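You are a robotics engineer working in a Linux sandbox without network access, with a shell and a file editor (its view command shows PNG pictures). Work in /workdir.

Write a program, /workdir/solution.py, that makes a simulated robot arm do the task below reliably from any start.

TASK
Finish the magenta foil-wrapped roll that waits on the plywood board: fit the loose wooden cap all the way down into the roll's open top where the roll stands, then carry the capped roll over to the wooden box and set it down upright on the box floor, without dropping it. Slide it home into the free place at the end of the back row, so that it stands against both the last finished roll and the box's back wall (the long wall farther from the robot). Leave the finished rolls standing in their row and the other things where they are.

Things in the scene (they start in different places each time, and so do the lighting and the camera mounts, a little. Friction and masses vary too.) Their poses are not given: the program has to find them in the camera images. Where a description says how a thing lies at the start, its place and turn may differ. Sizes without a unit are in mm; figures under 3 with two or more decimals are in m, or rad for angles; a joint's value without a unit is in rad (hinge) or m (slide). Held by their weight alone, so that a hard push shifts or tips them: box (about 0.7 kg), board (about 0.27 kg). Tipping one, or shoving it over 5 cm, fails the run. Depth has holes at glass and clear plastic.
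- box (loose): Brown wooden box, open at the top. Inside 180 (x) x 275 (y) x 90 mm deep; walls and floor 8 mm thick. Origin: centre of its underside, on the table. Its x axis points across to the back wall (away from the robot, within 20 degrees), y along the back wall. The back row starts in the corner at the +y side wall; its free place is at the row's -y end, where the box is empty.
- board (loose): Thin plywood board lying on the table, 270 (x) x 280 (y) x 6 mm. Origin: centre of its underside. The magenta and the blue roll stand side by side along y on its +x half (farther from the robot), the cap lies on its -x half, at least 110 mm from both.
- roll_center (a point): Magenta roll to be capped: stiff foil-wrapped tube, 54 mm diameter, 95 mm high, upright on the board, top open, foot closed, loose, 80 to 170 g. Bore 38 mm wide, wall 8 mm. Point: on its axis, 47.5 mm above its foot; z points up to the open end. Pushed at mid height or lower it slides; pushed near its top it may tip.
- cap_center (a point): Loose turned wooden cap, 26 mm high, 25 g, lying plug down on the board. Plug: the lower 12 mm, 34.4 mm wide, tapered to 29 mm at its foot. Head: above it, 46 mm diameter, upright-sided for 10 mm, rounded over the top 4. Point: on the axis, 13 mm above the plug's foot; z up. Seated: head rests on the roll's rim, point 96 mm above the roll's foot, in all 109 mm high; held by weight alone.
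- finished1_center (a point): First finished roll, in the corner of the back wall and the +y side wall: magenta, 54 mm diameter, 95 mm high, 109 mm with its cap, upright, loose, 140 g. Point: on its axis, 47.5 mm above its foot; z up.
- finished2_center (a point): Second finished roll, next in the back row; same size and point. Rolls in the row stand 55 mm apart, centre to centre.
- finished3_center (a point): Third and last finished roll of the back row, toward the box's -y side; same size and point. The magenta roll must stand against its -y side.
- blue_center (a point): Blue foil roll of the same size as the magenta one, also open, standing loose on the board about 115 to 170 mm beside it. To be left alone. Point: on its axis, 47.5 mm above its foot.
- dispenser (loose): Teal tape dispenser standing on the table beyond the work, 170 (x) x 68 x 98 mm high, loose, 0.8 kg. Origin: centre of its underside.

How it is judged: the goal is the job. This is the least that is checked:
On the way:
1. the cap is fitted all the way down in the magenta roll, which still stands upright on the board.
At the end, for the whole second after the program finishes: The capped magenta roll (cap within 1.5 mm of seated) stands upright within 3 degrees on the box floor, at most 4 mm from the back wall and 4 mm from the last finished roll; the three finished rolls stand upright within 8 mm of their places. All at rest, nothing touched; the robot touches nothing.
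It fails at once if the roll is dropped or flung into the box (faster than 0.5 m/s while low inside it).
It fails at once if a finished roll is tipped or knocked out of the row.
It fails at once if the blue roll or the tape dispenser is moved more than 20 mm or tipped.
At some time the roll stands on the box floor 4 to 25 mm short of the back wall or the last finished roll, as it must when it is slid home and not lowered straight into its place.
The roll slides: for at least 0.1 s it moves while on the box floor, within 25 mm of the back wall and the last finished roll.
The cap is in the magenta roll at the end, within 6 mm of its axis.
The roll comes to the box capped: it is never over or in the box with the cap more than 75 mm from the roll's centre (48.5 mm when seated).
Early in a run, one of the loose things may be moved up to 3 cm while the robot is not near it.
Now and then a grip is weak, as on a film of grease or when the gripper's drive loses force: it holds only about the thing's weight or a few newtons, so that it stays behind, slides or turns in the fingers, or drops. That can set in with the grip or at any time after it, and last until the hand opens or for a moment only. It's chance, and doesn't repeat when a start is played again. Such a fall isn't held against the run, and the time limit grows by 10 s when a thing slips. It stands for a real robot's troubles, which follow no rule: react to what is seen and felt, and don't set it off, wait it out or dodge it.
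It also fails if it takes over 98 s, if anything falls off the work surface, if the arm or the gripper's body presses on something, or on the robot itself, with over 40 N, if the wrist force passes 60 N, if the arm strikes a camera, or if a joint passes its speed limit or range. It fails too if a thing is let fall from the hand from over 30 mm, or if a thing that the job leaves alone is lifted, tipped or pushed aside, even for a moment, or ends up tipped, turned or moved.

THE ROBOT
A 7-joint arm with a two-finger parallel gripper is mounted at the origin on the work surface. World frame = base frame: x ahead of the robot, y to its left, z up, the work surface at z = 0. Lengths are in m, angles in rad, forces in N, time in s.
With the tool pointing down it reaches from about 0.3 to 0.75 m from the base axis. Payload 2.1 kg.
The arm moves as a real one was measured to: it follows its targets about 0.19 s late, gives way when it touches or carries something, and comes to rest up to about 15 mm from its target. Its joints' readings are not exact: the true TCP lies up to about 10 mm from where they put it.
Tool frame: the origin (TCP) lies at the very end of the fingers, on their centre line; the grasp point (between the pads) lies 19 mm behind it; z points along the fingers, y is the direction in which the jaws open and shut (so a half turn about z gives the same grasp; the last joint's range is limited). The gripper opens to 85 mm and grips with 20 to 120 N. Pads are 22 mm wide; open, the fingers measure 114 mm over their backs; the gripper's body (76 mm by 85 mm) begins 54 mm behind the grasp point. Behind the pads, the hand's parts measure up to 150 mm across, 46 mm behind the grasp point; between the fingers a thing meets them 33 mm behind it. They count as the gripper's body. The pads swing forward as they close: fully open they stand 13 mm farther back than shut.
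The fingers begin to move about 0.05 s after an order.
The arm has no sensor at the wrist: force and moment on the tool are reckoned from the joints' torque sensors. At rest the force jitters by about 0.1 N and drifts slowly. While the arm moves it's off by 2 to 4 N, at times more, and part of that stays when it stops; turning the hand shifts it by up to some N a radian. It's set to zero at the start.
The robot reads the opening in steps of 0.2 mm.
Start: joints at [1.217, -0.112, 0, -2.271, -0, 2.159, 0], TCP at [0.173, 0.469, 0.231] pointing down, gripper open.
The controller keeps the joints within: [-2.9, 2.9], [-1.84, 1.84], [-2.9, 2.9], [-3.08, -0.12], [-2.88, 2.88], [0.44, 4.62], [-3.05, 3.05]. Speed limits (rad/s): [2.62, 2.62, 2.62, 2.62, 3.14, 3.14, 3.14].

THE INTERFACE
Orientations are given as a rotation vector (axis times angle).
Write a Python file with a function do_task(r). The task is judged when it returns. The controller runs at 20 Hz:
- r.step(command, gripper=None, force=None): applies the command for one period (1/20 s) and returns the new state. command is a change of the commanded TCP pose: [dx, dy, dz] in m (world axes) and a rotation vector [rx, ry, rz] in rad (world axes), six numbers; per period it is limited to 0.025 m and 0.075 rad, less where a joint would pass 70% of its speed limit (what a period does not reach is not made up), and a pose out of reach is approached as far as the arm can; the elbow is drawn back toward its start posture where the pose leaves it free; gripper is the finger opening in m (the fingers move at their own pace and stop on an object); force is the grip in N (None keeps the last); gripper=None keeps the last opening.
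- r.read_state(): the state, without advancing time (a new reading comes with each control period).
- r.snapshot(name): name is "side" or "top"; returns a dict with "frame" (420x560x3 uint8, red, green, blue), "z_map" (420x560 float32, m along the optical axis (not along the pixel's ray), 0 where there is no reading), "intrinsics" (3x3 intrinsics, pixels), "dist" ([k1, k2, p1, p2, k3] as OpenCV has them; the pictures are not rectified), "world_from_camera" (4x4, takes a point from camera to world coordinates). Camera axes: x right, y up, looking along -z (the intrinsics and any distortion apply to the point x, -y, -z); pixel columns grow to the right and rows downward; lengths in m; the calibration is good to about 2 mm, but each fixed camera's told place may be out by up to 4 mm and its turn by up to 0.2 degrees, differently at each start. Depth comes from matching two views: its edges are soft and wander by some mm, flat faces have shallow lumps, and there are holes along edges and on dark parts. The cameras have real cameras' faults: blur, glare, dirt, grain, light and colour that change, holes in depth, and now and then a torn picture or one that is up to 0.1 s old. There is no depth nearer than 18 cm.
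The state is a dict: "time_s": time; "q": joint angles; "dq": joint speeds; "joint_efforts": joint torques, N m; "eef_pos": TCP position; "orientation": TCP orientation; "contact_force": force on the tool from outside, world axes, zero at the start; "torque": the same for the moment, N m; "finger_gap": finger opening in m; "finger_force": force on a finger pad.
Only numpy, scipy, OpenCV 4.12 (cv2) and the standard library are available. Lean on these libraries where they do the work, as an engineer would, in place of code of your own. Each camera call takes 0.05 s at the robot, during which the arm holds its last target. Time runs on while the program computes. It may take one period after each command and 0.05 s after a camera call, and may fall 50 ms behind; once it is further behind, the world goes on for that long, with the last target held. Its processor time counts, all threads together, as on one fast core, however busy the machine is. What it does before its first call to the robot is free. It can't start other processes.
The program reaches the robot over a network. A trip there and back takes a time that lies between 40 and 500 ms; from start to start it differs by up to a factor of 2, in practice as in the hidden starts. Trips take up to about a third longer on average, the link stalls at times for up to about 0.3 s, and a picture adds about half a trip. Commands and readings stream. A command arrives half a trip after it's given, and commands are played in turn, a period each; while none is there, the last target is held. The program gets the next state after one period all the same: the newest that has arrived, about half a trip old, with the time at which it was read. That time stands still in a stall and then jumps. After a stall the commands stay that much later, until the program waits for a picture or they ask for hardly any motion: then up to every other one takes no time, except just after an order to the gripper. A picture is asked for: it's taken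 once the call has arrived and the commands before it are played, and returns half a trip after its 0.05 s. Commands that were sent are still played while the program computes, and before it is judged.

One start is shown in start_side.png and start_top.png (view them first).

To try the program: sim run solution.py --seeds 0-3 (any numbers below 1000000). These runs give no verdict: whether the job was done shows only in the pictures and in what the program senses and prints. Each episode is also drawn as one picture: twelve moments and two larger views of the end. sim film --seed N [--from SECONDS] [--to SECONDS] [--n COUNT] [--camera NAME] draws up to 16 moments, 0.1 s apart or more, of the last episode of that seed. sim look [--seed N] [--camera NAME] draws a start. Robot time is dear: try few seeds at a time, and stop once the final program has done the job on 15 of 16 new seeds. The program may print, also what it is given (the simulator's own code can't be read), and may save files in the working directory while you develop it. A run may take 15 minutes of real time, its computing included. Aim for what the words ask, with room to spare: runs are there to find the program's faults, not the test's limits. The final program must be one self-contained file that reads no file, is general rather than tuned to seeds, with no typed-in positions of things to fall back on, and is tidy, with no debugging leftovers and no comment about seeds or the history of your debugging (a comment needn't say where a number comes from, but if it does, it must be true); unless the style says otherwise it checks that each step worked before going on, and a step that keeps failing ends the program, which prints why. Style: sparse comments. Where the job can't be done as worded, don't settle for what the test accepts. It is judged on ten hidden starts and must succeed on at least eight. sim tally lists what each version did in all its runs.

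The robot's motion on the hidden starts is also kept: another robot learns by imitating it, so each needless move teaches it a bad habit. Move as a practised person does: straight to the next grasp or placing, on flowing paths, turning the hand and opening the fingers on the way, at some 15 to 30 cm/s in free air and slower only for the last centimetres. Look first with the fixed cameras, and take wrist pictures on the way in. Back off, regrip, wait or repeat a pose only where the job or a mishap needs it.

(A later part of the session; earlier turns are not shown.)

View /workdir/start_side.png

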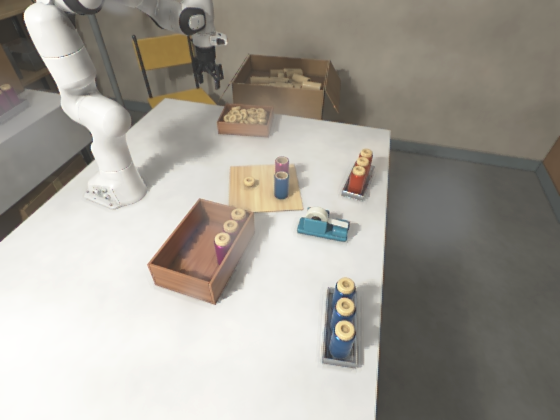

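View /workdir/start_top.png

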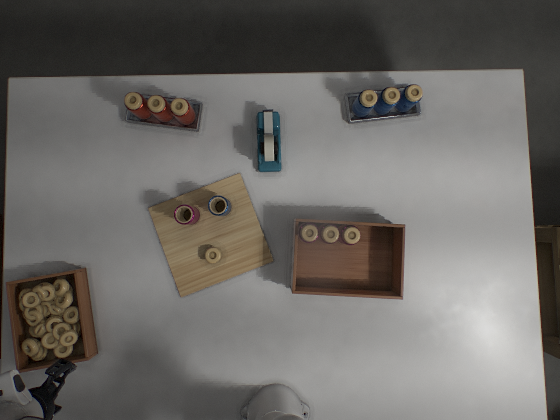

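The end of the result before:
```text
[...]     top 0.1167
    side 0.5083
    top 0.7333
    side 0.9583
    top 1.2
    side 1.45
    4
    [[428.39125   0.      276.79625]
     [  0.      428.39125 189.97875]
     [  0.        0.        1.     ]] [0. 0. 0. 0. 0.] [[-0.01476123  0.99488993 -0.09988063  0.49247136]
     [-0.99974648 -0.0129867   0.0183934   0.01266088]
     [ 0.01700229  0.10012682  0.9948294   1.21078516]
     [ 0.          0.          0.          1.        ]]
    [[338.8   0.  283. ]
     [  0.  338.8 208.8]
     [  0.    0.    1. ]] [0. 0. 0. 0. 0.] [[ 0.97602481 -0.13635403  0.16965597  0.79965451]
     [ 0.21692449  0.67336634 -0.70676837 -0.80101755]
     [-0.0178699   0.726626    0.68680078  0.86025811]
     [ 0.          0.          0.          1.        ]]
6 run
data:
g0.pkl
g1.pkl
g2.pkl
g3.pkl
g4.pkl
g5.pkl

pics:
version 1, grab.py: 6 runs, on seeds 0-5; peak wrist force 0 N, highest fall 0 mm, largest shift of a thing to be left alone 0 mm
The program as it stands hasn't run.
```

```bash
cd /workdir; cat > v.py <<'E'
import pickle,cv2,numpy as np
T=[];S=[]
for k in range(6):
    o=pickle.load(open(f"data/g{k}.pkl","rb"))
    T.append(o[0][1]["frame"]);S.append(o[1][1]["frame"])
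cv2.imwrite("/tmp/t.png",np.vstack([np.hstack(T[:3]),np.hstack(T[3:])])[...,::-1])
cv2.imwrite("/tmp/s.png",np.vstack([np.hstack(S[:3]),np.hstack(S[3:])])[...,::-1])
def cloud(d):
    K=d["intrinsics"];z=d["z_map"];v,u=np.mgrid[:420,:560]
    P=np.stack([(u-K[0,2])/K[0,0]*z,-(v-K[1,2])/K[1,1]*z,-z],-1)
    W=d["world_from_camera"];return P@W[:3,:3].T+W[:3,3]
o=pickle.load(open("data/g1.pkl","rb"))
rows=[]
for i,(a,b,c,e) in ((0,(150,320,130,430)),(1,(140,310,100,400))):
    d=o[i][1];P=cloud(d);h=cv2.applyColorMap(np.clip((P[...,2]+.01)/.13*255,0,255).astype(np.uint8),cv2.COLORMAP_TURBO);h[d["z_map"]==0]=0
    rows.append(cv2.resize(np.hstack([d["frame"][a:b,c:e,::-1],h[a:b,c:e]]),None,fx=3,fy=3,interpolation=cv2.INTER_NEAREST))
cv2.imwrite("/tmp/d.png",np.vstack(rows))
E
python3 v.py
```

View /tmp/t.png

View /tmp/s.png

View /tmp/d.png

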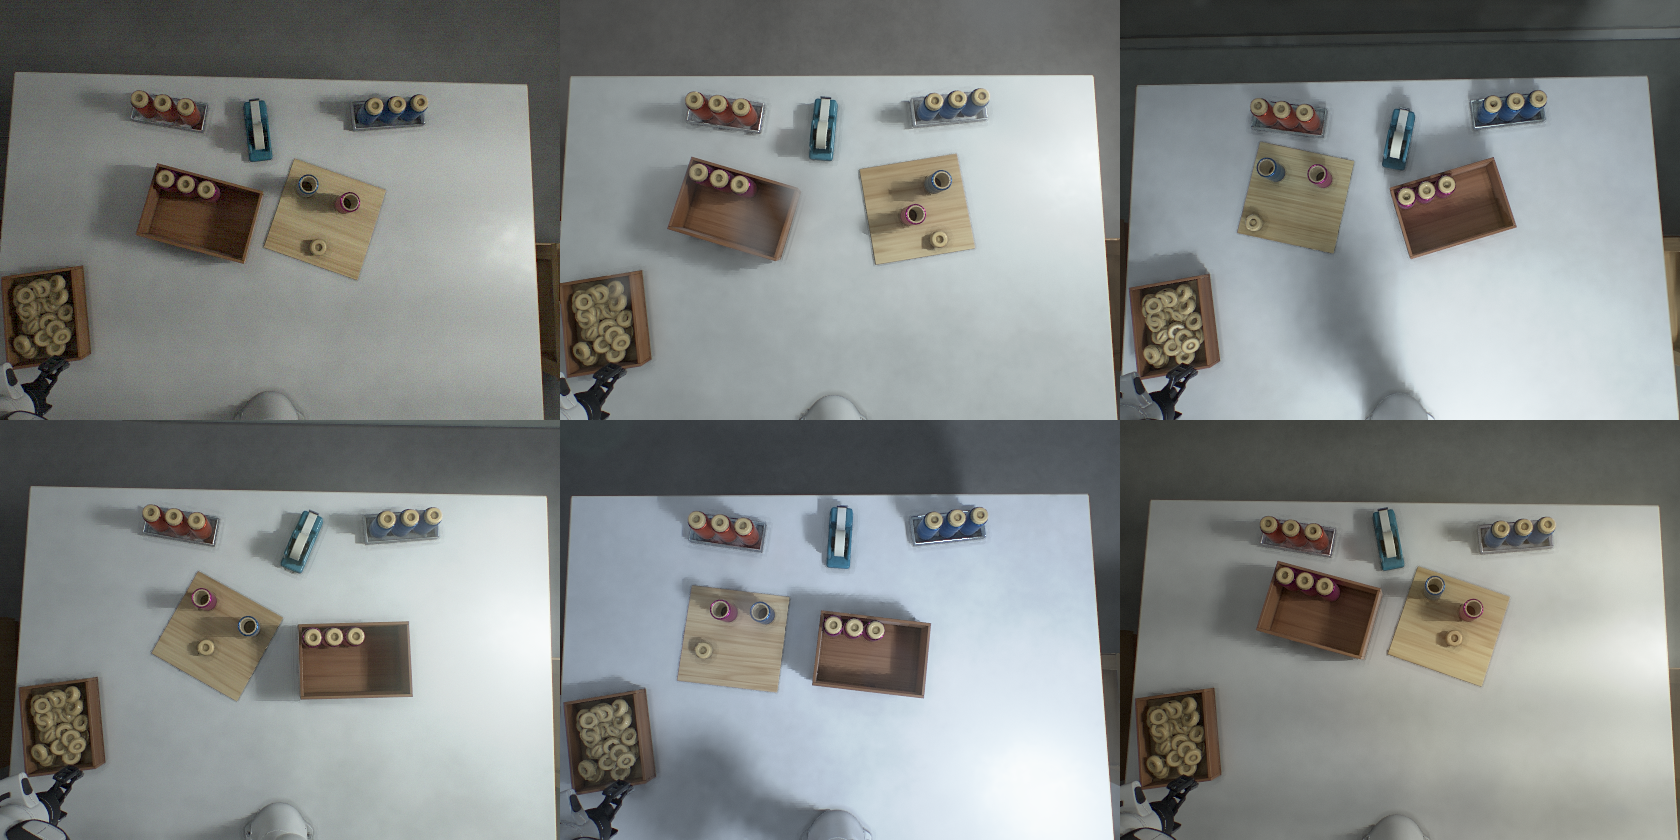

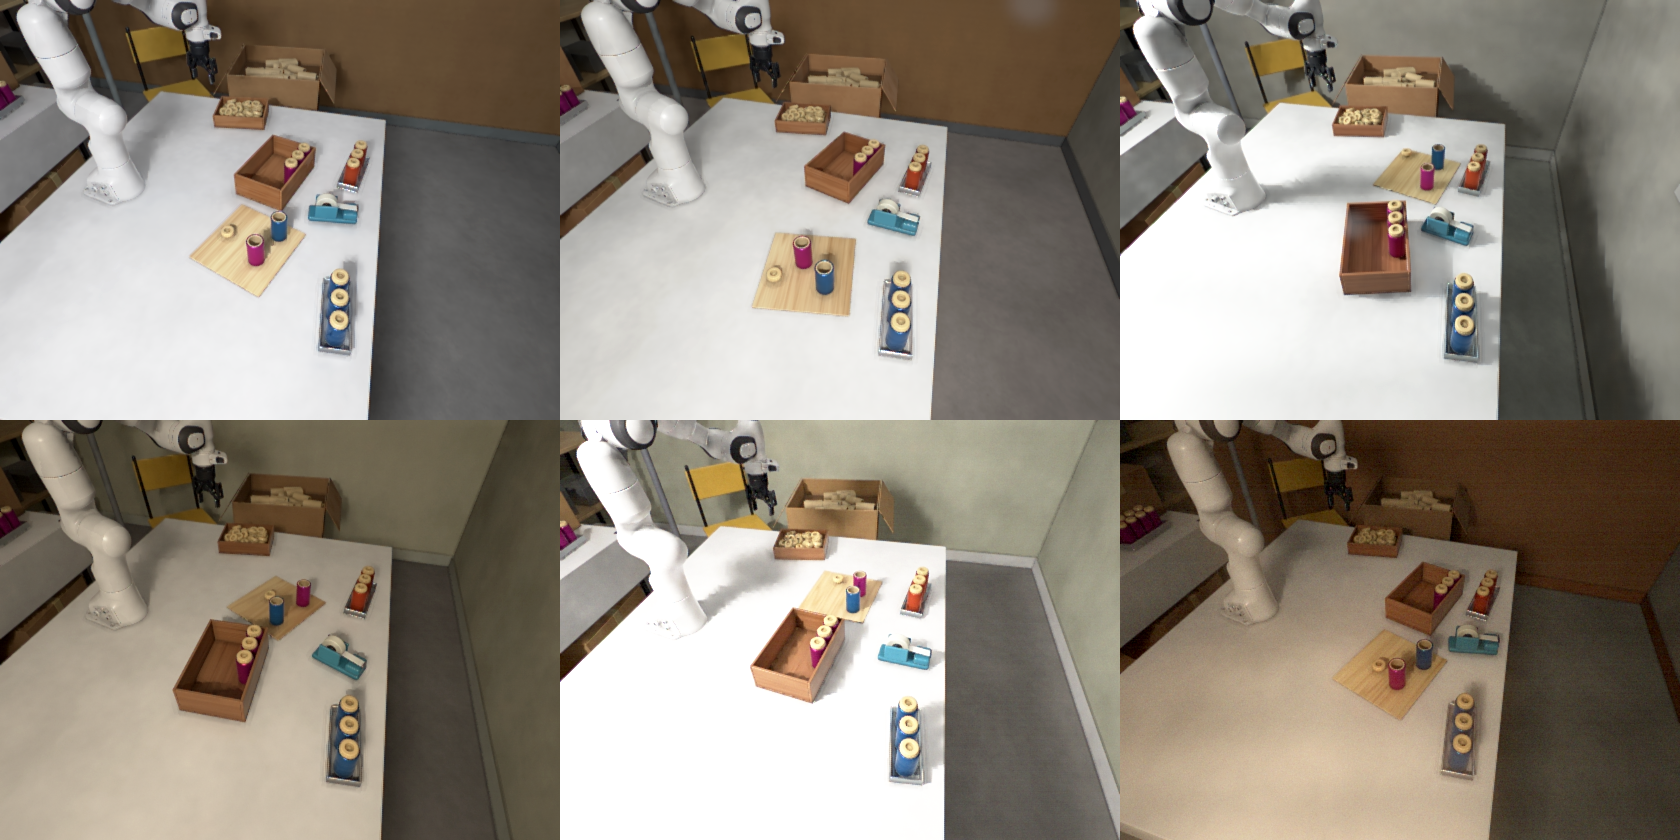

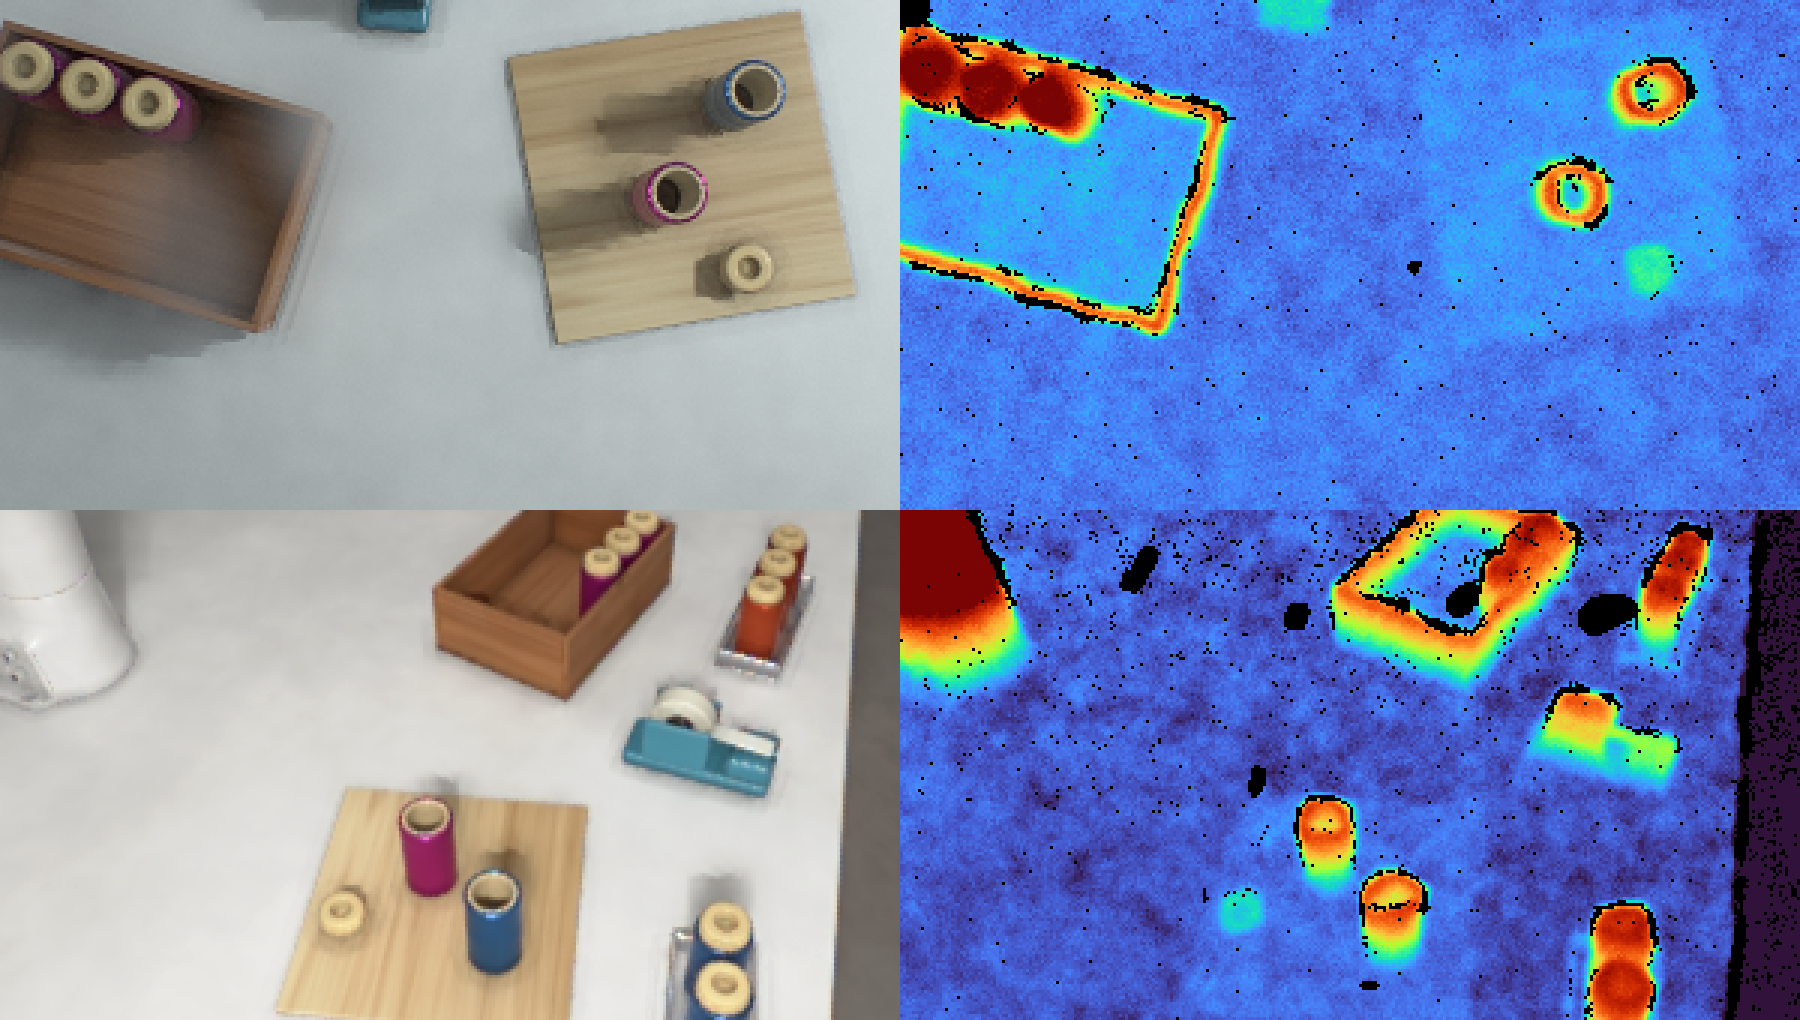

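```bash
cd /workdir; cat > per.py <<'E'
import cv2
import numpy as np
from scipy import ndimage, optimize

BOARD_Z, FLOOR_Z, WALL_Z = 0.006, 0.008, 0.098
ROLL_R, ROLL_H, CAPPED_H = 0.027, 0.095, 0.109
CAP_R, CAP_H, PLUG_H = 0.023, 0.026, 0.012
BOX_HALF, WALL = np.array([0.090, 0.1375]), 0.008

class Failure(Exception):
    pass

def unit(a):
    return np.array([np.cos(a), np.sin(a)])

def at(xy, z):
    xy = np.asarray(xy)
    return np.concatenate([xy[..., :2], np.broadcast_to(z, xy.shape[:-1])[..., None]], -1)

class View:
    def __init__(self, shot):
        self.rgb = shot["frame"].astype(np.float32)
        self.K = shot["intrinsics"]
        self.R, self.eye = shot["world_from_camera"][:3, :3], shot["world_from_camera"][:3, 3].copy()
        z = shot["z_map"]
        v, u = np.indices(z.shape, dtype=np.float32)
        K = self.K.astype(np.float32)
        rays = np.dstack([(u - K[0, 2]) / K[0, 0], (K[1, 2] - v) / K[1, 1], -np.ones_like(u)])
        P = (rays * z[..., None]) @ self.R.T.astype(np.float32) + self.eye.astype(np.float32)
        reach = np.hypot(P[..., 0], P[..., 1])
        self.valid = (z > 0) & (reach > 0.2) & (reach < 0.9) & (P[..., 0] > 0.1) & (P[..., 2] > -0.03)
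        pick = (self.valid & (P[..., 2] < 0.02))[::4, ::4]
        pts, col = P[::4, ::4][pick], self.rgb[::4, ::4][pick]
        A, keep = at(pts, 1.0), np.ones(len(pts), bool)
        for tol in (0.008, 0.005, 0.004):
            plane = np.linalg.lstsq(A[keep], pts[keep, 2], rcond=None)[0]
            keep = np.abs(A @ plane - pts[:, 2]) < tol
        self.plane=plane
        self.xy = P[..., :2]
        self.h = np.where(self.valid, P[..., 2] - self.xy @ plane[:2] - plane[2], np.nan)
        self.rgb /= np.median(col[keep], 0)

    def pixel(self, p):
        c = (p - self.eye) @ self.R
        return np.stack([self.K[0, 2] - self.K[0, 0] * c[..., 0] / c[..., 2],
                         self.K[1, 2] + self.K[1, 1] * c[..., 1] / c[..., 2]], -1)

    def colour(self, p):
        uv = self.pixel(p).astype(np.float32)
        out = cv2.remap(self.rgb, uv.reshape(-1, uv.shape[-2], 2), None, cv2.INTER_CUBIC, borderMode=cv2.BORDER_REPLICATE)
        return out.reshape(p.shape)

    def blobs(self, low, high, least):
        mask = (self.h > low) & (self.h < high)
        joined = cv2.morphologyEx(mask.astype(np.uint8), cv2.MORPH_CLOSE, np.ones((3, 3)))
        n, labels, stats, _ = cv2.connectedComponentsWithStats(joined)
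        return [at(self.xy[m], self.h[m]) for m in (mask & (labels == i) for i in range(1, n) if stats[i, 4] >= least)]
E
cat > v2.py <<'E'
from per import *
import pickle
rows=[]
for k in range(6):
    o=pickle.load(open(f"data/g{k}.pkl","rb"))
    t=View(o[0][1]);s=View(o[1][1]);print(k,t.plane,t.plane@[.5,0,1],s.plane,s.plane@[.5,0,1])
    ims=[]
    g=np.stack(np.meshgrid(np.linspace(.05,-.05,200),np.linspace(.05,-.05,200),indexing='ij'),-1)
    for b in t.blobs(.07,.125,40):
        c,sz,a=cv2.minAreaRect(b[:,:2].astype(np.float32)); print("  hi",np.round(c,3),np.round(sz,3),round(a),len(b),np.percentile(b[:,2],[50,90]).round(3))
        if max(sz)<.075 and min(sz)>.045 and c[0]<.68 and c[0]>.3: ims+=[v.colour(at(g+c,.101)) for v in (t,s)]
    for b in t.blobs(.019,.05,60):
        c,sz,a=cv2.minAreaRect(b[:,:2].astype(np.float32))
        if max(sz)<.06 and min(sz)>.035:
            print("  lo",np.round(c,3),np.round(sz,3),round(a),len(b),np.percentile(b[:,2],[50,90]).round(3)); ims+=[v.colour(at(g+c,.030)) for v in (t,s)]
    ims=(ims+[np.zeros((200,200,3))]*8)[:8]
    rows.append(np.hstack(ims))
cv2.imwrite("/tmp/d.png",np.clip(np.vstack(rows)*200,0,255)[...,::-1].astype(np.uint8))
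E
python3 v2.py
```

View /tmp/d.png

```text
0 [ 2.47203983e-03 -1.42854099e-04 -6.49362481e-05] 0.0011710836684969137 [ 0.00352407  0.00166897 -0.00216313] -0.00040109367613691115
  hi [0.831 0.271] [0.055 0.117] 10 607 [0.104 0.111]
  hi [ 0.832 -0.292] [0.097 0.036] 73 381 [0.102 0.109]
  hi [0.767 0.04 ] [0.066 0.05 ] 38 302 [0.084 0.095]
  hi [0.554 0.195] [0.296 0.199] 77 1539 [0.096 0.114]
  hi [ 0.632 -0.095] [0.046 0.058] 36 144 [0.081 0.086]
  hi [ 0.589 -0.206] [0.048 0.055] 63 155 [0.082 0.089]
  hi [0.458 0.198] [0.062 0.005] 74 42 [0.076 0.079]
  hi [0.436 0.118] [0.081 0.011] 83 54 [0.078 0.084]
  hi [0.359 0.608] [0.019 0.029] 39 30 [0.071 0.073]
  hi [0.257 0.583] [0.084 0.045] 73 166 [0.072 0.074]
  hi [0.215 0.636] [0.024 0.015] 37 35 [0.072 0.074]
  lo [ 0.463 -0.13 ] [0.043 0.042] 46 199 [0.026 0.03 ]
1 [0.00106521 0.0013769  0.00933213] 0.009864733767371578 [-0.00299807  0.00301735  0.00448351] 0.0029844704360353783
  hi [ 0.833 -0.288] [0.101 0.042] 80 480 [0.102 0.109]
  hi [0.842 0.269] [0.114 0.053] 79 588 [0.102 0.109]
  hi [0.767 0.03 ] [0.046 0.053] 54 265 [0.086 0.095]
  hi [0.571 0.259] [0.298 0.201] 74 2219 [0.089 0.113]
  hi [ 0.639 -0.283] [0.047 0.057] 16 216 [0.083 0.091]
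  hi [ 0.552 -0.212] [0.052 0.047] 88 181 [0.079 0.087]
  hi [0.356 0.557] [0.015 0.023] 45 29 [0.072 0.075]
  lo [ 0.486 -0.291] [0.043 0.041] 17 200 [0.027 0.031]
2 [0.00018199 0.00304664 0.0034546 ] 0.0035455992769381516 [-0.00087461  0.00063013 -0.00294938] -0.0033866835797145057
  hi [ 0.828 -0.29 ] [0.109 0.044] 71 485 [0.101 0.109]
  hi [0.834 0.291] [0.142 0.057] 80 663 [0.1   0.109]
  hi [0.742 0.   ] [0.058 0.05 ] 27 255 [0.084 0.094]
  hi [0.677 0.343] [0.061 0.046] 62 220 [0.082 0.089]
  hi [ 0.566 -0.15 ] [0.194 0.289] 16 1550 [0.097 0.114]
  hi [0.659 0.21 ] [0.055 0.044] 44 151 [0.081 0.088]
  hi [ 0.446 -0.066] [0.014 0.069] 9 44 [0.077 0.08 ]
  hi [0.334 0.557] [0.059 0.024] 16 58 [0.072 0.075]
  hi [0.349 0.615] [0.025 0.016] 89 35 [0.072 0.074]
  hi [0.272 0.621] [0.066 0.044] 60 212 [0.073 0.076]
  lo [0.537 0.399] [0.046 0.039] 54 199 [0.026 0.03 ]
3 [ 0.00072509 -0.00150808  0.00707583] 0.007438375807672264 [ 0.00052981 -0.00245605 -0.00170815] -0.0014432458053483938
  hi [0.831 0.266] [0.06  0.105] 3 626 [0.103 0.109]
  hi [ 0.83 -0.29] [0.104 0.039] 72 436 [0.104 0.11 ]
  hi [ 0.776 -0.04 ] [0.066 0.046] 1 285 [0.084 0.093]
  hi [0.627 0.215] [0.052 0.047] 2 163 [0.08  0.087]
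  hi [0.552 0.089] [0.049 0.051] 29 115 [0.077 0.083]
  hi [ 0.47  -0.195] [0.199 0.294] 3 1874 [0.09  0.112]
  hi [0.295 0.632] [0.037 0.018] 36 38 [0.071 0.073]
  lo [0.493 0.21 ] [0.042 0.045] 1 201 [0.027 0.03 ]
4 [1.99671004e-05 1.59290978e-03 3.39147534e-03] 0.003401458892209888 [ 0.00041516  0.00363377 -0.00076014] -0.000552559110000605
  hi [ 0.829 -0.295] [0.099 0.039] 73 469 [0.104 0.112]
  hi [0.827 0.272] [0.058 0.115] 11 625 [0.101 0.108]
  hi [ 0.792 -0.017] [0.056 0.053] 36 289 [0.086 0.096]
  hi [0.61  0.297] [0.055 0.054] 88 212 [0.083 0.091]
  hi [0.603 0.193] [0.054 0.057] 32 187 [0.081 0.087]
  hi [ 0.49  -0.099] [0.295 0.199] 82 1790 [0.088 0.113]
  hi [0.355 0.605] [0.034 0.01 ] 89 28 [0.071 0.074]
  hi [0.261 0.605] [0.022 0.041] 33 61 [0.072 0.074]
  lo [0.509 0.358] [0.044 0.041] 1 207 [0.026 0.031]
5 [ 0.00288816  0.00223358 -0.00656723] -0.005123155452778668 [-0.00128257  0.00245043  0.00302256] 0.002381278602482878
  hi [0.827 0.272] [0.058 0.103] 13 542 [0.101 0.108]
  hi [ 0.829 -0.291] [0.104 0.041] 72 444 [0.099 0.11 ]
  hi [0.81  0.036] [0.06  0.053] 52 299 [0.085 0.095]
  hi [0.624 0.223] [0.3   0.198] 76 1753 [0.096 0.114]
  hi [ 0.687 -0.093] [0.043 0.055] 89 142 [0.081 0.087]
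  hi [ 0.629 -0.192] [0.046 0.05 ] 46 135 [0.082 0.088]
  hi [0.346 0.621] [0.024 0.024] 84 26 [0.071 0.073]
  hi [0.257 0.611] [0.026 0.034] 19 63 [0.072 0.074]
  hi [0.241 0.561] [0.028 0.028] 45 39 [0.071 0.074]
  lo [ 0.553 -0.147] [0.046 0.042] 66 200 [0.026 0.031]
```

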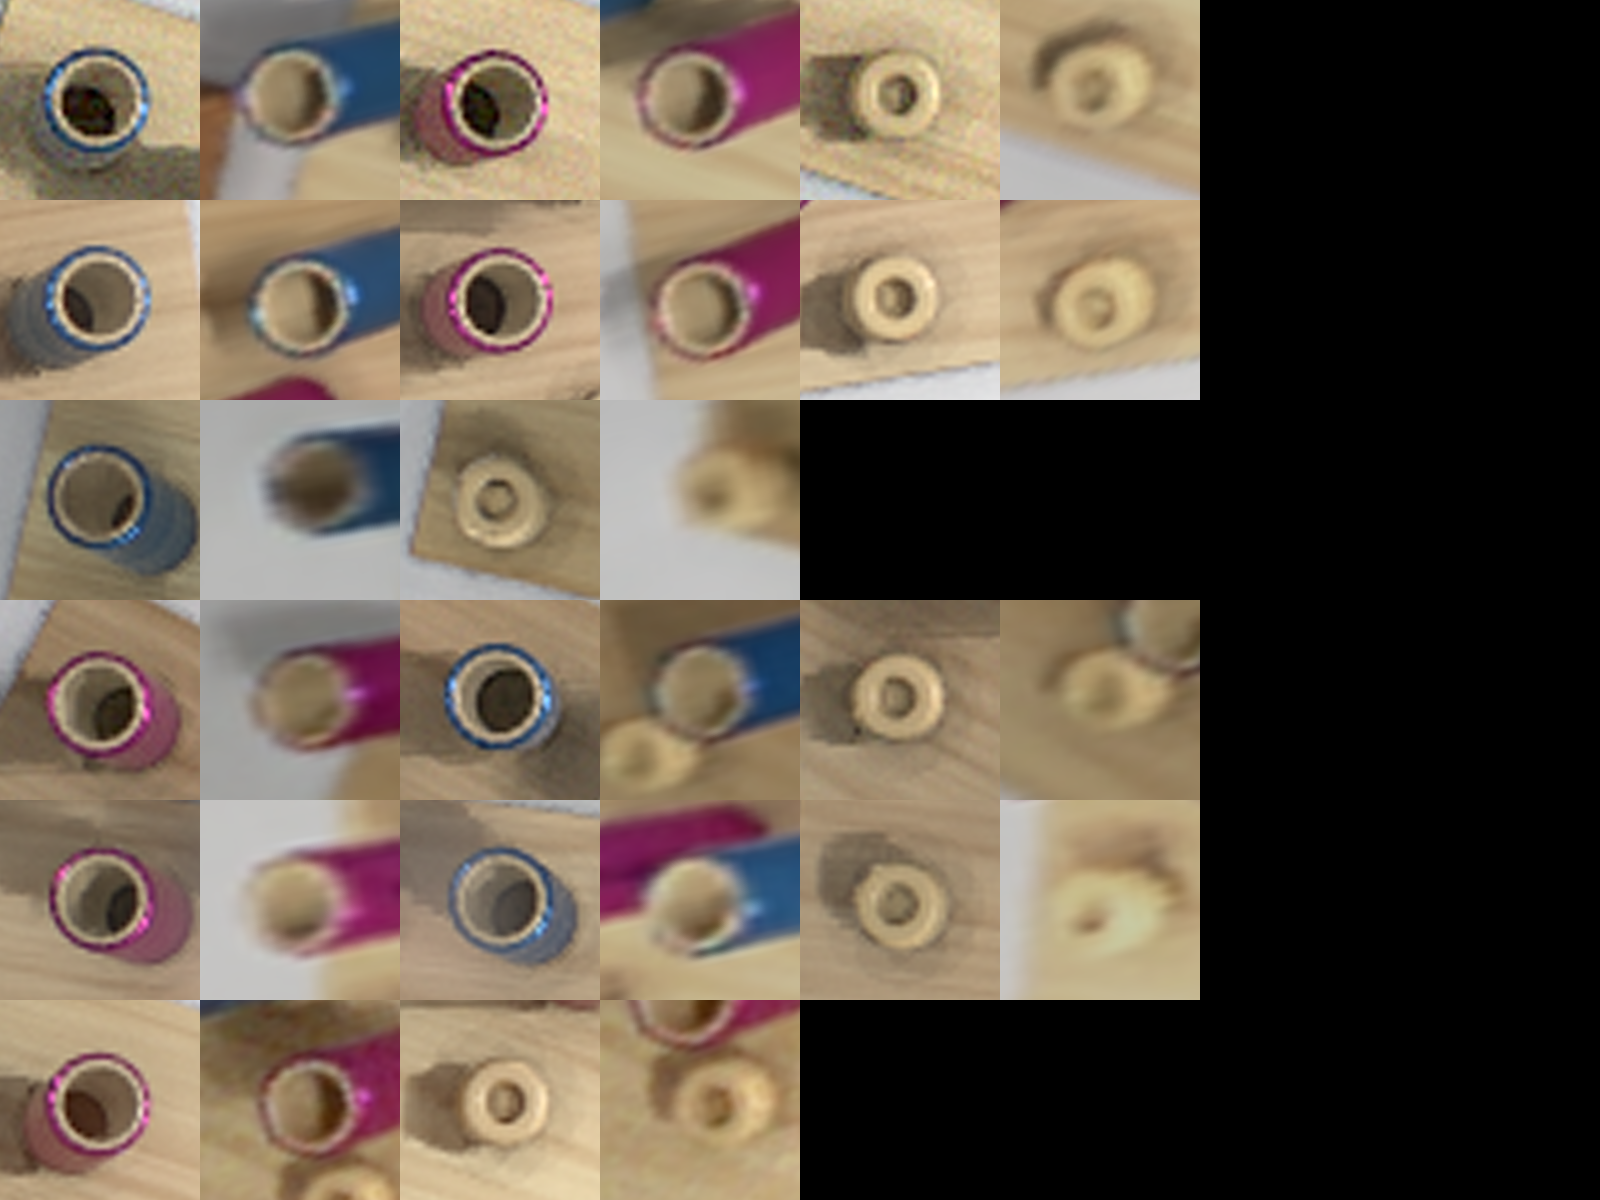

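```bash
cd /workdir; cat >> per.py <<'E'

    def height_map(self, cell=0.003):
        """Orthographic map of heights, and the world position of each cell."""
        origin, shape = np.array([0.1, -0.75]), (int(0.8 / cell), int(1.5 / cell))
        ij = np.rint((self.xy[self.valid] - origin) / cell).astype(int)
        inside = np.all((ij >= 0) & (ij < shape), 1)
        h, ij = self.h[self.valid][inside], ij[inside]
        order = np.argsort(h)
        H = np.full(shape, -1, np.float32)
        H[ij[order, 0], ij[order, 1]] = h[order]
        H = np.where(H > -1, H, cv2.dilate(H, np.ones((3, 3))))
        return H, origin + np.moveaxis(np.indices(shape), 0, -1) * cell


def grid(half, cell):
    n = int(round(half / cell))
    return np.moveaxis(np.mgrid[-n:n + 1, -n:n + 1], 0, -1) * cell

RIM_LOOK = ([0.014, 0.0175, 0.0200, 0.0220, 0.0245, 0.026], [0, 0, 1, 1, 0, 0])
CAP_LOOK = ([0.005, 0.0080, 0.0115, 0.0195, 0.0240, 0.025], [0, 0, 1, 1, 0.3, 0.3])

def match_ring(view, xy, z, look, search, facing=None):
    """Centre of a ring pattern at height z near xy, and its correlation."""
    cell = 0.001
    radii, shades = look
    g = grid(radii[-1], cell)
    rad = np.linalg.norm(g, axis=-1)
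    mask = (rad >= radii[0]) & (rad <= radii[-1])
    if facing is not None:
        mask &= g @ facing > 0
    patch = np.log(np.maximum(view.colour(at(xy + grid(radii[-1] + search, cell), z))[..., 1], 0) + 0.15)
    score = cv2.matchTemplate(patch.astype(np.float32), np.interp(rad, radii, shades).astype(np.float32),
                              cv2.TM_CCOEFF_NORMED, mask=mask.astype(np.float32))
    score = np.nan_to_num(score, posinf=0, neginf=0)
    i, j = np.add(np.unravel_index(score[1:-1, 1:-1].argmax(), np.subtract(score.shape, 2)), 1)
    fine = [0.5 * (a - c) / min(a - 2 * b + c, -1e-6) for a, b, c in (score[i - 1:i + 2, j], score[i, j - 1:j + 2])]
    return xy + (np.array([i, j]) + np.clip(fine, -1, 1) - len(score) // 2) * cell, float(score[i, j])


def ring_mean(image, inner, outer, cell=0.003):
    rad = np.linalg.norm(grid(outer, cell), axis=-1)
    k = ((rad >= inner) & (rad <= outer)).astype(np.float32)
    return cv2.filter2D(image.astype(np.float32), -1, k / k.sum())


def peaks(score, XY, least, count):
    score, found = score.copy(), []
    while len(found) < count and score.max() > least:
        i, j = np.unravel_index(score.argmax(), score.shape)
        found.append(XY[i, j])
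        cv2.circle(score, (int(j), int(i)), 12, -1, -1)
    return found


def axes(yaw):
    return np.array([unit(yaw), unit(yaw + np.pi / 2)])


def find_box(view, H, XY):
    """Centre and yaw of the box, from its rim."""
    mid = BOX_HALF + WALL / 2
    def off_rim(p, yaw):
        return (np.abs(p @ axes(yaw).T) - mid).max(-1)
    tall = cv2.dilate(((H > 0.06) & (H < 0.125)).astype(np.float32), np.ones((2, 2)))[::2, ::2]
    g, best = grid(0.19, 0.006), (0, None)
    for yaw in np.radians(np.arange(-24, 25, 4)):
        d = off_rim(g, yaw)
        rim, hollow = np.abs(d) < 0.006, d < -0.02
        score = cv2.filter2D(tall, -1, (rim / rim.sum() - 0.5 * hollow / hollow.sum()).astype(np.float32), borderType=cv2.BORDER_CONSTANT)
        if score.max() > best[0]:
            best = score.max(), np.r_[XY[::2, ::2].reshape(-1, 2)[score.argmax()], yaw]
    if best[0] < 0.3:
        return None
    pose = best[1]
    pts = view.xy[(view.h > 0.07) & (view.h < 0.102)]
    pts = pts[np.abs(off_rim(pts - pose[:2], pose[2])) < 0.015]
    pose = optimize.least_squares(lambda p: off_rim(pts - p[:2], p[2]), pose, loss="soft_l1", f_scale=0.003).x
    return pose, best[0]


def magenta_share(view, xy):
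    """Share of a standing roll's visible wall that is magenta, less the share that is blue."""
    toward = np.arctan2(*(view.eye[:2] - xy)[::-1])
    ring = xy + ROLL_R * unit(toward + np.linspace(-1, 1, 9)).T
    r, g, b = np.moveaxis(view.colour(np.stack([at(ring, z) for z in np.linspace(0.03, 0.095, 8)])), -1, 0)
    return np.mean((r > 1.3 * g) & (b > 0.95 * g)) - np.mean(b > 1.1 * r)
E
cat > v3.py <<'E'
from per import *
import pickle,time
np.set_printoptions(precision=4,suppress=True)
for k in range(6):
  o=pickle.load(open(f"data/g{k}.pkl","rb"))
  for f in (0,4):
    t0=time.process_time()
    t=View(o[f][1]);s=View(o[f+1][1]);H,XY=t.height_map()
    t1=time.process_time()
    box,sc=find_box(t,H,XY);A=axes(box[2]);print(k,"box",box,sc,t1-t0,time.process_time()-t1)
    for i in range(3):
        c,q=match_ring(t,box[:2]+(BOX_HALF-ROLL_R-[0,.055*i])@A,.116,CAP_LOOK,.012);print("   fin",((c-box[:2])@A.T-(BOX_HALF-ROLL_R-[0,.055*i]))*1e3,round(q,2))
    tall=(H>.055)&(H<.125);flat=(H>-.02)&(H<.016)
    for p in peaks(ring_mean(tall,.016,.026)-ring_mean(tall,.036,.045),XY,.5,8):
        c,q=match_ring(t,p,.101,RIM_LOOK,.01)
        print("   roll",c,(c-p)*1e3,round(q,2),round(magenta_share(t,c),2),round(magenta_share(s,c),2)) if q>.45 else 0
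    for p in peaks(ring_mean((H>.018)&(H<.05),0,.018)+ring_mean(flat,.030,.042)-1,XY,.4,4):
        c,q=match_ring(t,p,.031,CAP_LOOK,.01);print("   cap",c,(c-p)*1e3,round(q,2))
E
python3 v3.py
```

```text
0 box [ 0.5508  0.1917 -0.2344] 0.8103547 0.06444404500000012 0.03355899700000009
   fin [ 2.2392 -3.6981] 0.74
   fin [ 1.2915 -3.651 ] 0.76
   fin [ 0.9642 -3.8388] 0.76
   roll [ 0.5867 -0.2043] [-2.3087  2.6724] 0.73 0.4 0.89
   roll [ 0.632  -0.0936] [-2.0248  2.4261] 0.72 0.03 -0.89
   cap [ 0.4652 -0.1304] [5.2185 1.6135] 0.82
0 box [ 0.5511  0.191  -0.2391] 0.7993595 0.055227939999999975 0.03301443700000006
   fin [ 1.0638 -2.7499] 0.74
   fin [ 0.6295 -2.804 ] 0.78
   fin [ 0.3813 -2.8828] 0.76
   roll [ 0.5867 -0.2043] [-2.2869  2.698 ] 0.74 0.57 0.89
   roll [ 0.632  -0.0936] [-4.9935  2.4373] 0.72 -0.01 -0.89
   cap [ 0.4651 -0.1304] [2.1211 1.6075] 0.82
1 box [ 0.5688  0.2553 -0.2764] 0.86028206 0.04405850300000003 0.03339113800000004
   fin [ 2.4788 -2.2734] 0.75
   fin [ 1.3145 -2.8968] 0.73
   fin [ 0.4008 -2.9726] 0.77
   roll [ 0.6398 -0.2821] [-0.2003 -0.1018] 0.79 -0.03 -0.86
   roll [ 0.5522 -0.2128] [-0.8436  3.1568] 0.79 0.36 0.89
   cap [ 0.4877 -0.2897] [3.7049 1.3283] 0.83
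1 box [ 0.569   0.2534 -0.2733] 0.8745008 0.03001958800000004 0.03158635799999998
   fin [ 2.1102 -0.6557] 0.75
   fin [ 0.7407 -1.2573] 0.73
   fin [-0.3583 -1.3779] 0.78
   roll [ 0.6398 -0.2821] [-0.2024  2.897 ] 0.79 -0.03 -0.86
   roll [ 0.5522 -0.2128] [-0.8418  3.1563] 0.8 0.38 0.89
   cap [ 0.4877 -0.2897] [0.7207 1.3203] 0.83
   cap [0.8703 0.041 ] [ 5.3486 -0.9733] 0.25
   cap [ 0.8666 -0.0022] [ 1.6199 -5.1948] 0.2
2 box [ 0.5606 -0.1454  0.2819] 0.82264084 0.02971790799999985 0.027903339000000082
   fin [ 0.3502 -3.4472] 0.76
   fin [-0.4931 -3.3469] 0.72
   fin [-1.1257 -3.4056] 0.77
   roll [0.6583 0.2092] [-2.6674 -3.7909] 0.66 0.9 0.89
   roll [0.6787 0.3436] [-3.2504 -7.3784] 0.73 -0.67 -0.82
   cap [0.5357 0.3996] [-2.3244 -2.3763] 0.71
   cap [ 0.8551 -0.0346] [ 8.1384 -1.6411] 0.19
2 box [ 0.5611 -0.1455  0.2813] 0.8079206 0.02763422900000001 0.029327528999999908
   fin [-0.1074 -3.1749] 0.76
   fin [-0.9538 -3.1225] 0.73
   fin [-1.565  -3.1121] 0.77
   roll [0.6788 0.3436] [-0.2468 -4.3866] 0.73 -0.65 -0.82
   roll [0.6583 0.2092] [-5.659  -3.7921] 0.66 0.89 0.89
   cap [0.5357 0.3996] [0.6898 0.6347] 0.71
   cap [0.3868 0.5542] [4.7558 5.1971] 0.13
3 box [ 0.4694 -0.1907  0.0545] 0.8678009 0.03129630799999994 0.030551859000000015
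   fin [ 1.0716 -3.5299] 0.78
   fin [ 0.856  -3.4785] 0.78
   fin [ 0.5934 -3.9634] 0.8
   roll [0.625  0.2154] [-3.0371 -3.601 ] 0.75 0.89 1.0
   roll [0.5535 0.0903] [-2.5274  0.3357] 0.71 -0.26 -0.97
   cap [0.4939 0.2101] [ 0.9372 -2.876 ] 0.86
   cap [ 0.74   -0.0253] [10.     -1.3492] 0.2
3 box [ 0.4696 -0.1903  0.0507] 0.8517016 0.03143637799999999 0.030064387999999997
   fin [ 0.369  -3.6728] 0.78
   fin [ 0.337 -3.612] 0.78
   fin [ 0.3376 -4.0899] 0.8
   roll [0.625  0.2154] [-0.0308 -0.617 ] 0.75 0.89 1.0
   roll [0.5535 0.0903] [-2.5445  0.3398] 0.71 -0.22 -0.97
   cap [0.4939 0.2101] [ 0.9317 -2.8983] 0.85
   cap [ 0.8628 -0.0977] [ 3.7786 -1.6685] 0.19
4 box [ 0.4888 -0.0963 -0.122 ] 0.8849347 0.028596598999999667 0.030471858000000296
   fin [ 0.1283 -3.3765] 0.75
   fin [-0.5626 -3.0271] 0.76
   fin [-0.8096 -3.4788] 0.78
   roll [0.6102 0.2957] [-2.7662 -7.2622] 0.72 0.97 0.76
   roll [0.6029 0.1921] [-4.1011  0.0706] 0.72 -0.47 -0.97
   cap [0.5057 0.3571] [-5.3019 -2.8896] 0.85
4 box [ 0.4886 -0.0961 -0.1251] 0.8712775 0.034030237000000074 0.03304646699999969
   fin [-0.0306 -3.3656] 0.74
   fin [-0.5277 -3.0016] 0.76
   fin [-0.6259 -3.4626] 0.78
   roll [0.6029 0.1921] [-1.0876 -2.9266] 0.71 -0.51 -0.99
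   roll [0.6102 0.2957] [ 3.2321 -4.2588] 0.72 0.94 0.76
   cap [0.5057 0.3571] [-2.3272 -2.8674] 0.85
   cap [0.381  0.5591] [-10.       7.0839] 0.12
5 box [ 0.6179  0.2191 -0.2521] 0.83321345 0.03804527499999999 0.03197669800000025
   fin [ 0.7145 -4.0335] 0.75
   fin [ 0.5698 -4.058 ] 0.76
   fin [ 0.5823 -3.9168] 0.75
   roll [ 0.6865 -0.0902] [-1.4589  2.7703] 0.75 -0.01 -0.89
   roll [ 0.6263 -0.1918] [-1.6893  3.2188] 0.77 0.1 0.96
   cap [ 0.5514 -0.151 ] [ 1.3507 -3.9724] 0.8
5 box [ 0.6179  0.219  -0.2501] 0.8290658 0.034768345999999895 0.03270828800000025
   fin [ 0.9423 -4.074 ] 0.75
   fin [ 0.7144 -4.0512] 0.76
   fin [ 0.5754 -3.9329] 0.75
   roll [ 0.6263 -0.1918] [-1.687  3.224] 0.76 0.08 0.94
   roll [ 0.6865 -0.0902] [-4.451   2.7739] 0.75 0.0 -0.92
   cap [ 0.5513 -0.151 ] [ 1.3476 -0.9594] 0.79
```

```bash
cd /workdir; cat per.py > probe.py; cat >> probe.py <<'E'

import pickle
from scipy.spatial.transform import Rotation as Rot
def hand(psi,al):
    z=np.r_[unit(psi)*np.sin(al),-np.cos(al)];y=np.r_[unit(psi-np.pi/2),0]
    return Rot.from_matrix(np.c_[np.cross(y,z),y,z])
def do_task(r):
    shots=[];log=[]
    d=r.snapshot("top");t=View(d);H,XY=t.height_map()
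    flat=(H>-.02)&(H<.016)
    cap=max((match_ring(t,p,.031,CAP_LOOK,.01) for p in peaks(ring_mean((H>.018)&(H<.05),0,.018)+ring_mean(flat,.030,.042)-1,XY,.4,4)),key=lambda c:c[1])[0]
    s=r.read_state();C=[s["eef_pos"].copy(),Rot.from_rotvec(s["orientation"])]
    def step(p,R,**k):
        s=r.step(np.r_[p-C[0],(R*C[1].inv()).as_rotvec()],**k);C[:]=p,R;log.append((p,R.as_rotvec(),s));return s
    def move(p,R,T,**k):
        p0,R0=C;w=(R*R0.inv()).as_rotvec();n=int(T*20)
        for i in range(1,n+1):
            u=i/n;u=u*u*(3-2*u);step(p0+(p-p0)*u,Rot.from_rotvec(w*u)*R0,**k)
    def wait(n,tag,**k):
        for i in range(n): s=step(*C,**k)
        print(tag,len(log),((s["eef_pos"]-C[0])*1e3).round(1),np.degrees((Rot.from_rotvec(s["orientation"])*C[1].inv()).as_rotvec()).round(2),s["contact_force"].round(1),s["finger_gap"])
    def snap(): shots.append((r.snapshot("top"),r.snapshot("side"),r.read_state()))
    R=hand(-np.sign(cap[1])*.6,.5);z=R.as_matrix()[:,2]
    move(at(cap,.2)-.03*z,R,3.5,gripper=.07);wait(20,"hi");snap()
    move(at(cap,.13)-.03*z,R,1);wait(20,"mid");snap()
    for dv in ([-.02,0,0],[.02,0,0],[0,.02,0],[0,-.02,0],[0,0,.02],[0,0,-.02]):
        move(C[0]+dv,R,1);wait(10,str(dv))
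    move(at(cap,.02)-.04*z,R,1);wait(20,"pre");snap()
    pickle.dump((cap,shots,log),open(f"/workdir/data/p{int(cap[0]*1e4)}.pkl","wb"));print(cap)
E
sim run probe.py --seeds 3-4; ls data pics
```

```text
seed 3: ran (21.08 s)
  peaks (forces smoothed over 0.04 s; joint_speed as a share of its limit): {'wrist_N': 0.7, 'joint_speed': 0.23}
  printed:
    hi 90 [-6.1 -1.1 -3.7] [0.51 0.89 0.59] [-2.  -2.1  0.1] 0.070022
    mid 130 [-3.5 -1.4 -1.1] [-0.67  1.03 -0.03] [-1.2 -2.6 -0.6] 0.070022
    [-0.02, 0, 0] 160 [ 2.5 -1.3 -5. ] [-0.66  1.23 -0.18] [-0.1 -2.2 -0.6] 0.070022
    [0.02, 0, 0] 190 [-8.5 -3.3 -1. ] [-0.24  0.66 -0.79] [-0.4 -1.9 -0.7] 0.070022
    [0, 0.02, 0] 220 [-3.6 -4.8 -1.5] [-0.05  0.43  0.61] [-0.6 -1.8 -1.2] 0.070022
    [0, -0.02, 0] 250 [-0.3  1.6 -4. ] [-0.26  0.68 -0.81] [-0.7 -1.3 -0.3] 0.070022
    [0, 0, 0.02] 280 [ 4.1  3.5 -6.9] [ 0.25 -0.59 -0.21] [-0.1 -2.5 -1.5] 0.070022
    [0, 0, -0.02] 310 [-2.4 -1.7  1. ] [-0.6   0.64 -0.25] [ 0.2 -1.7 -0.4] 0.070022
    pre 350 [-4.9 -5.3 -0. ] [-0.7   0.83 -0.05] [-0.3 -1.9 -1. ] 0.070022
    [0.49393725 0.21012398]
seed 4: ran (20.99 s)
  peaks (forces smoothed over 0.04 s; joint_speed as a share of its limit): {'wrist_N': 0.7, 'joint_speed': 0.22}
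  printed:
    hi 90 [-3.1  1.4 -2.3] [-0.16 -0.05 -0.66] [ 0.2  2.1 -1.4] 0.070022
    mid 130 [-5.   3.2 -4.2] [ 0.48  1.16 -0.19] [ 0.9  2.  -1. ] 0.070022
    [-0.02, 0, 0] 160 [ 4.1  1.  -4.8] [ 1.03  0.73 -0.64] [ 0.2  1.7 -0.3] 0.070022
    [0.02, 0, 0] 190 [-5.2  5.2 -0.4] [ 0.77 -0.05  0.09] [-0.2  2.3 -1.1] 0.070022
    [0, 0.02, 0] 220 [ 1.1  2.2 -1.2] [ 0.56 -0.09  0.89] [ 0.5  2.2 -0.7] 0.070022
    [0, -0.02, 0] 250 [-4.   2.9 -1. ] [ 0.28 -0.06 -0.73] [ 0.7  2.1 -0.9] 0.070022
    [0, 0, 0.02] 280 [ 1.  -1.  -7.2] [-0.49 -0.44  0.05] [-0.2  2.  -1.1] 0.070022
    [0, 0, -0.02] 310 [-2.7  1.3 -0.7] [0.08 0.83 0.12] [-0.9  1.2 -0.8] 0.070022
    pre 350 [-5.9  3.7 -0.4] [0.47 1.01 0.03] [-0.5  1.5 -0.7] 0.070022
    [ 0.55135074 -0.15097236]
seed 3 drawn, picture: /workdir/pics/film_8_3.png
seed 4 drawn, picture: /workdir/pics/film_8_4.png
2 run
data:
g0.pkl
g1.pkl
g2.pkl
g3.pkl
g4.pkl
g5.pkl
p4939.pkl
p5513.pkl

pics:
film_8_3.png
film_8_4.png
```

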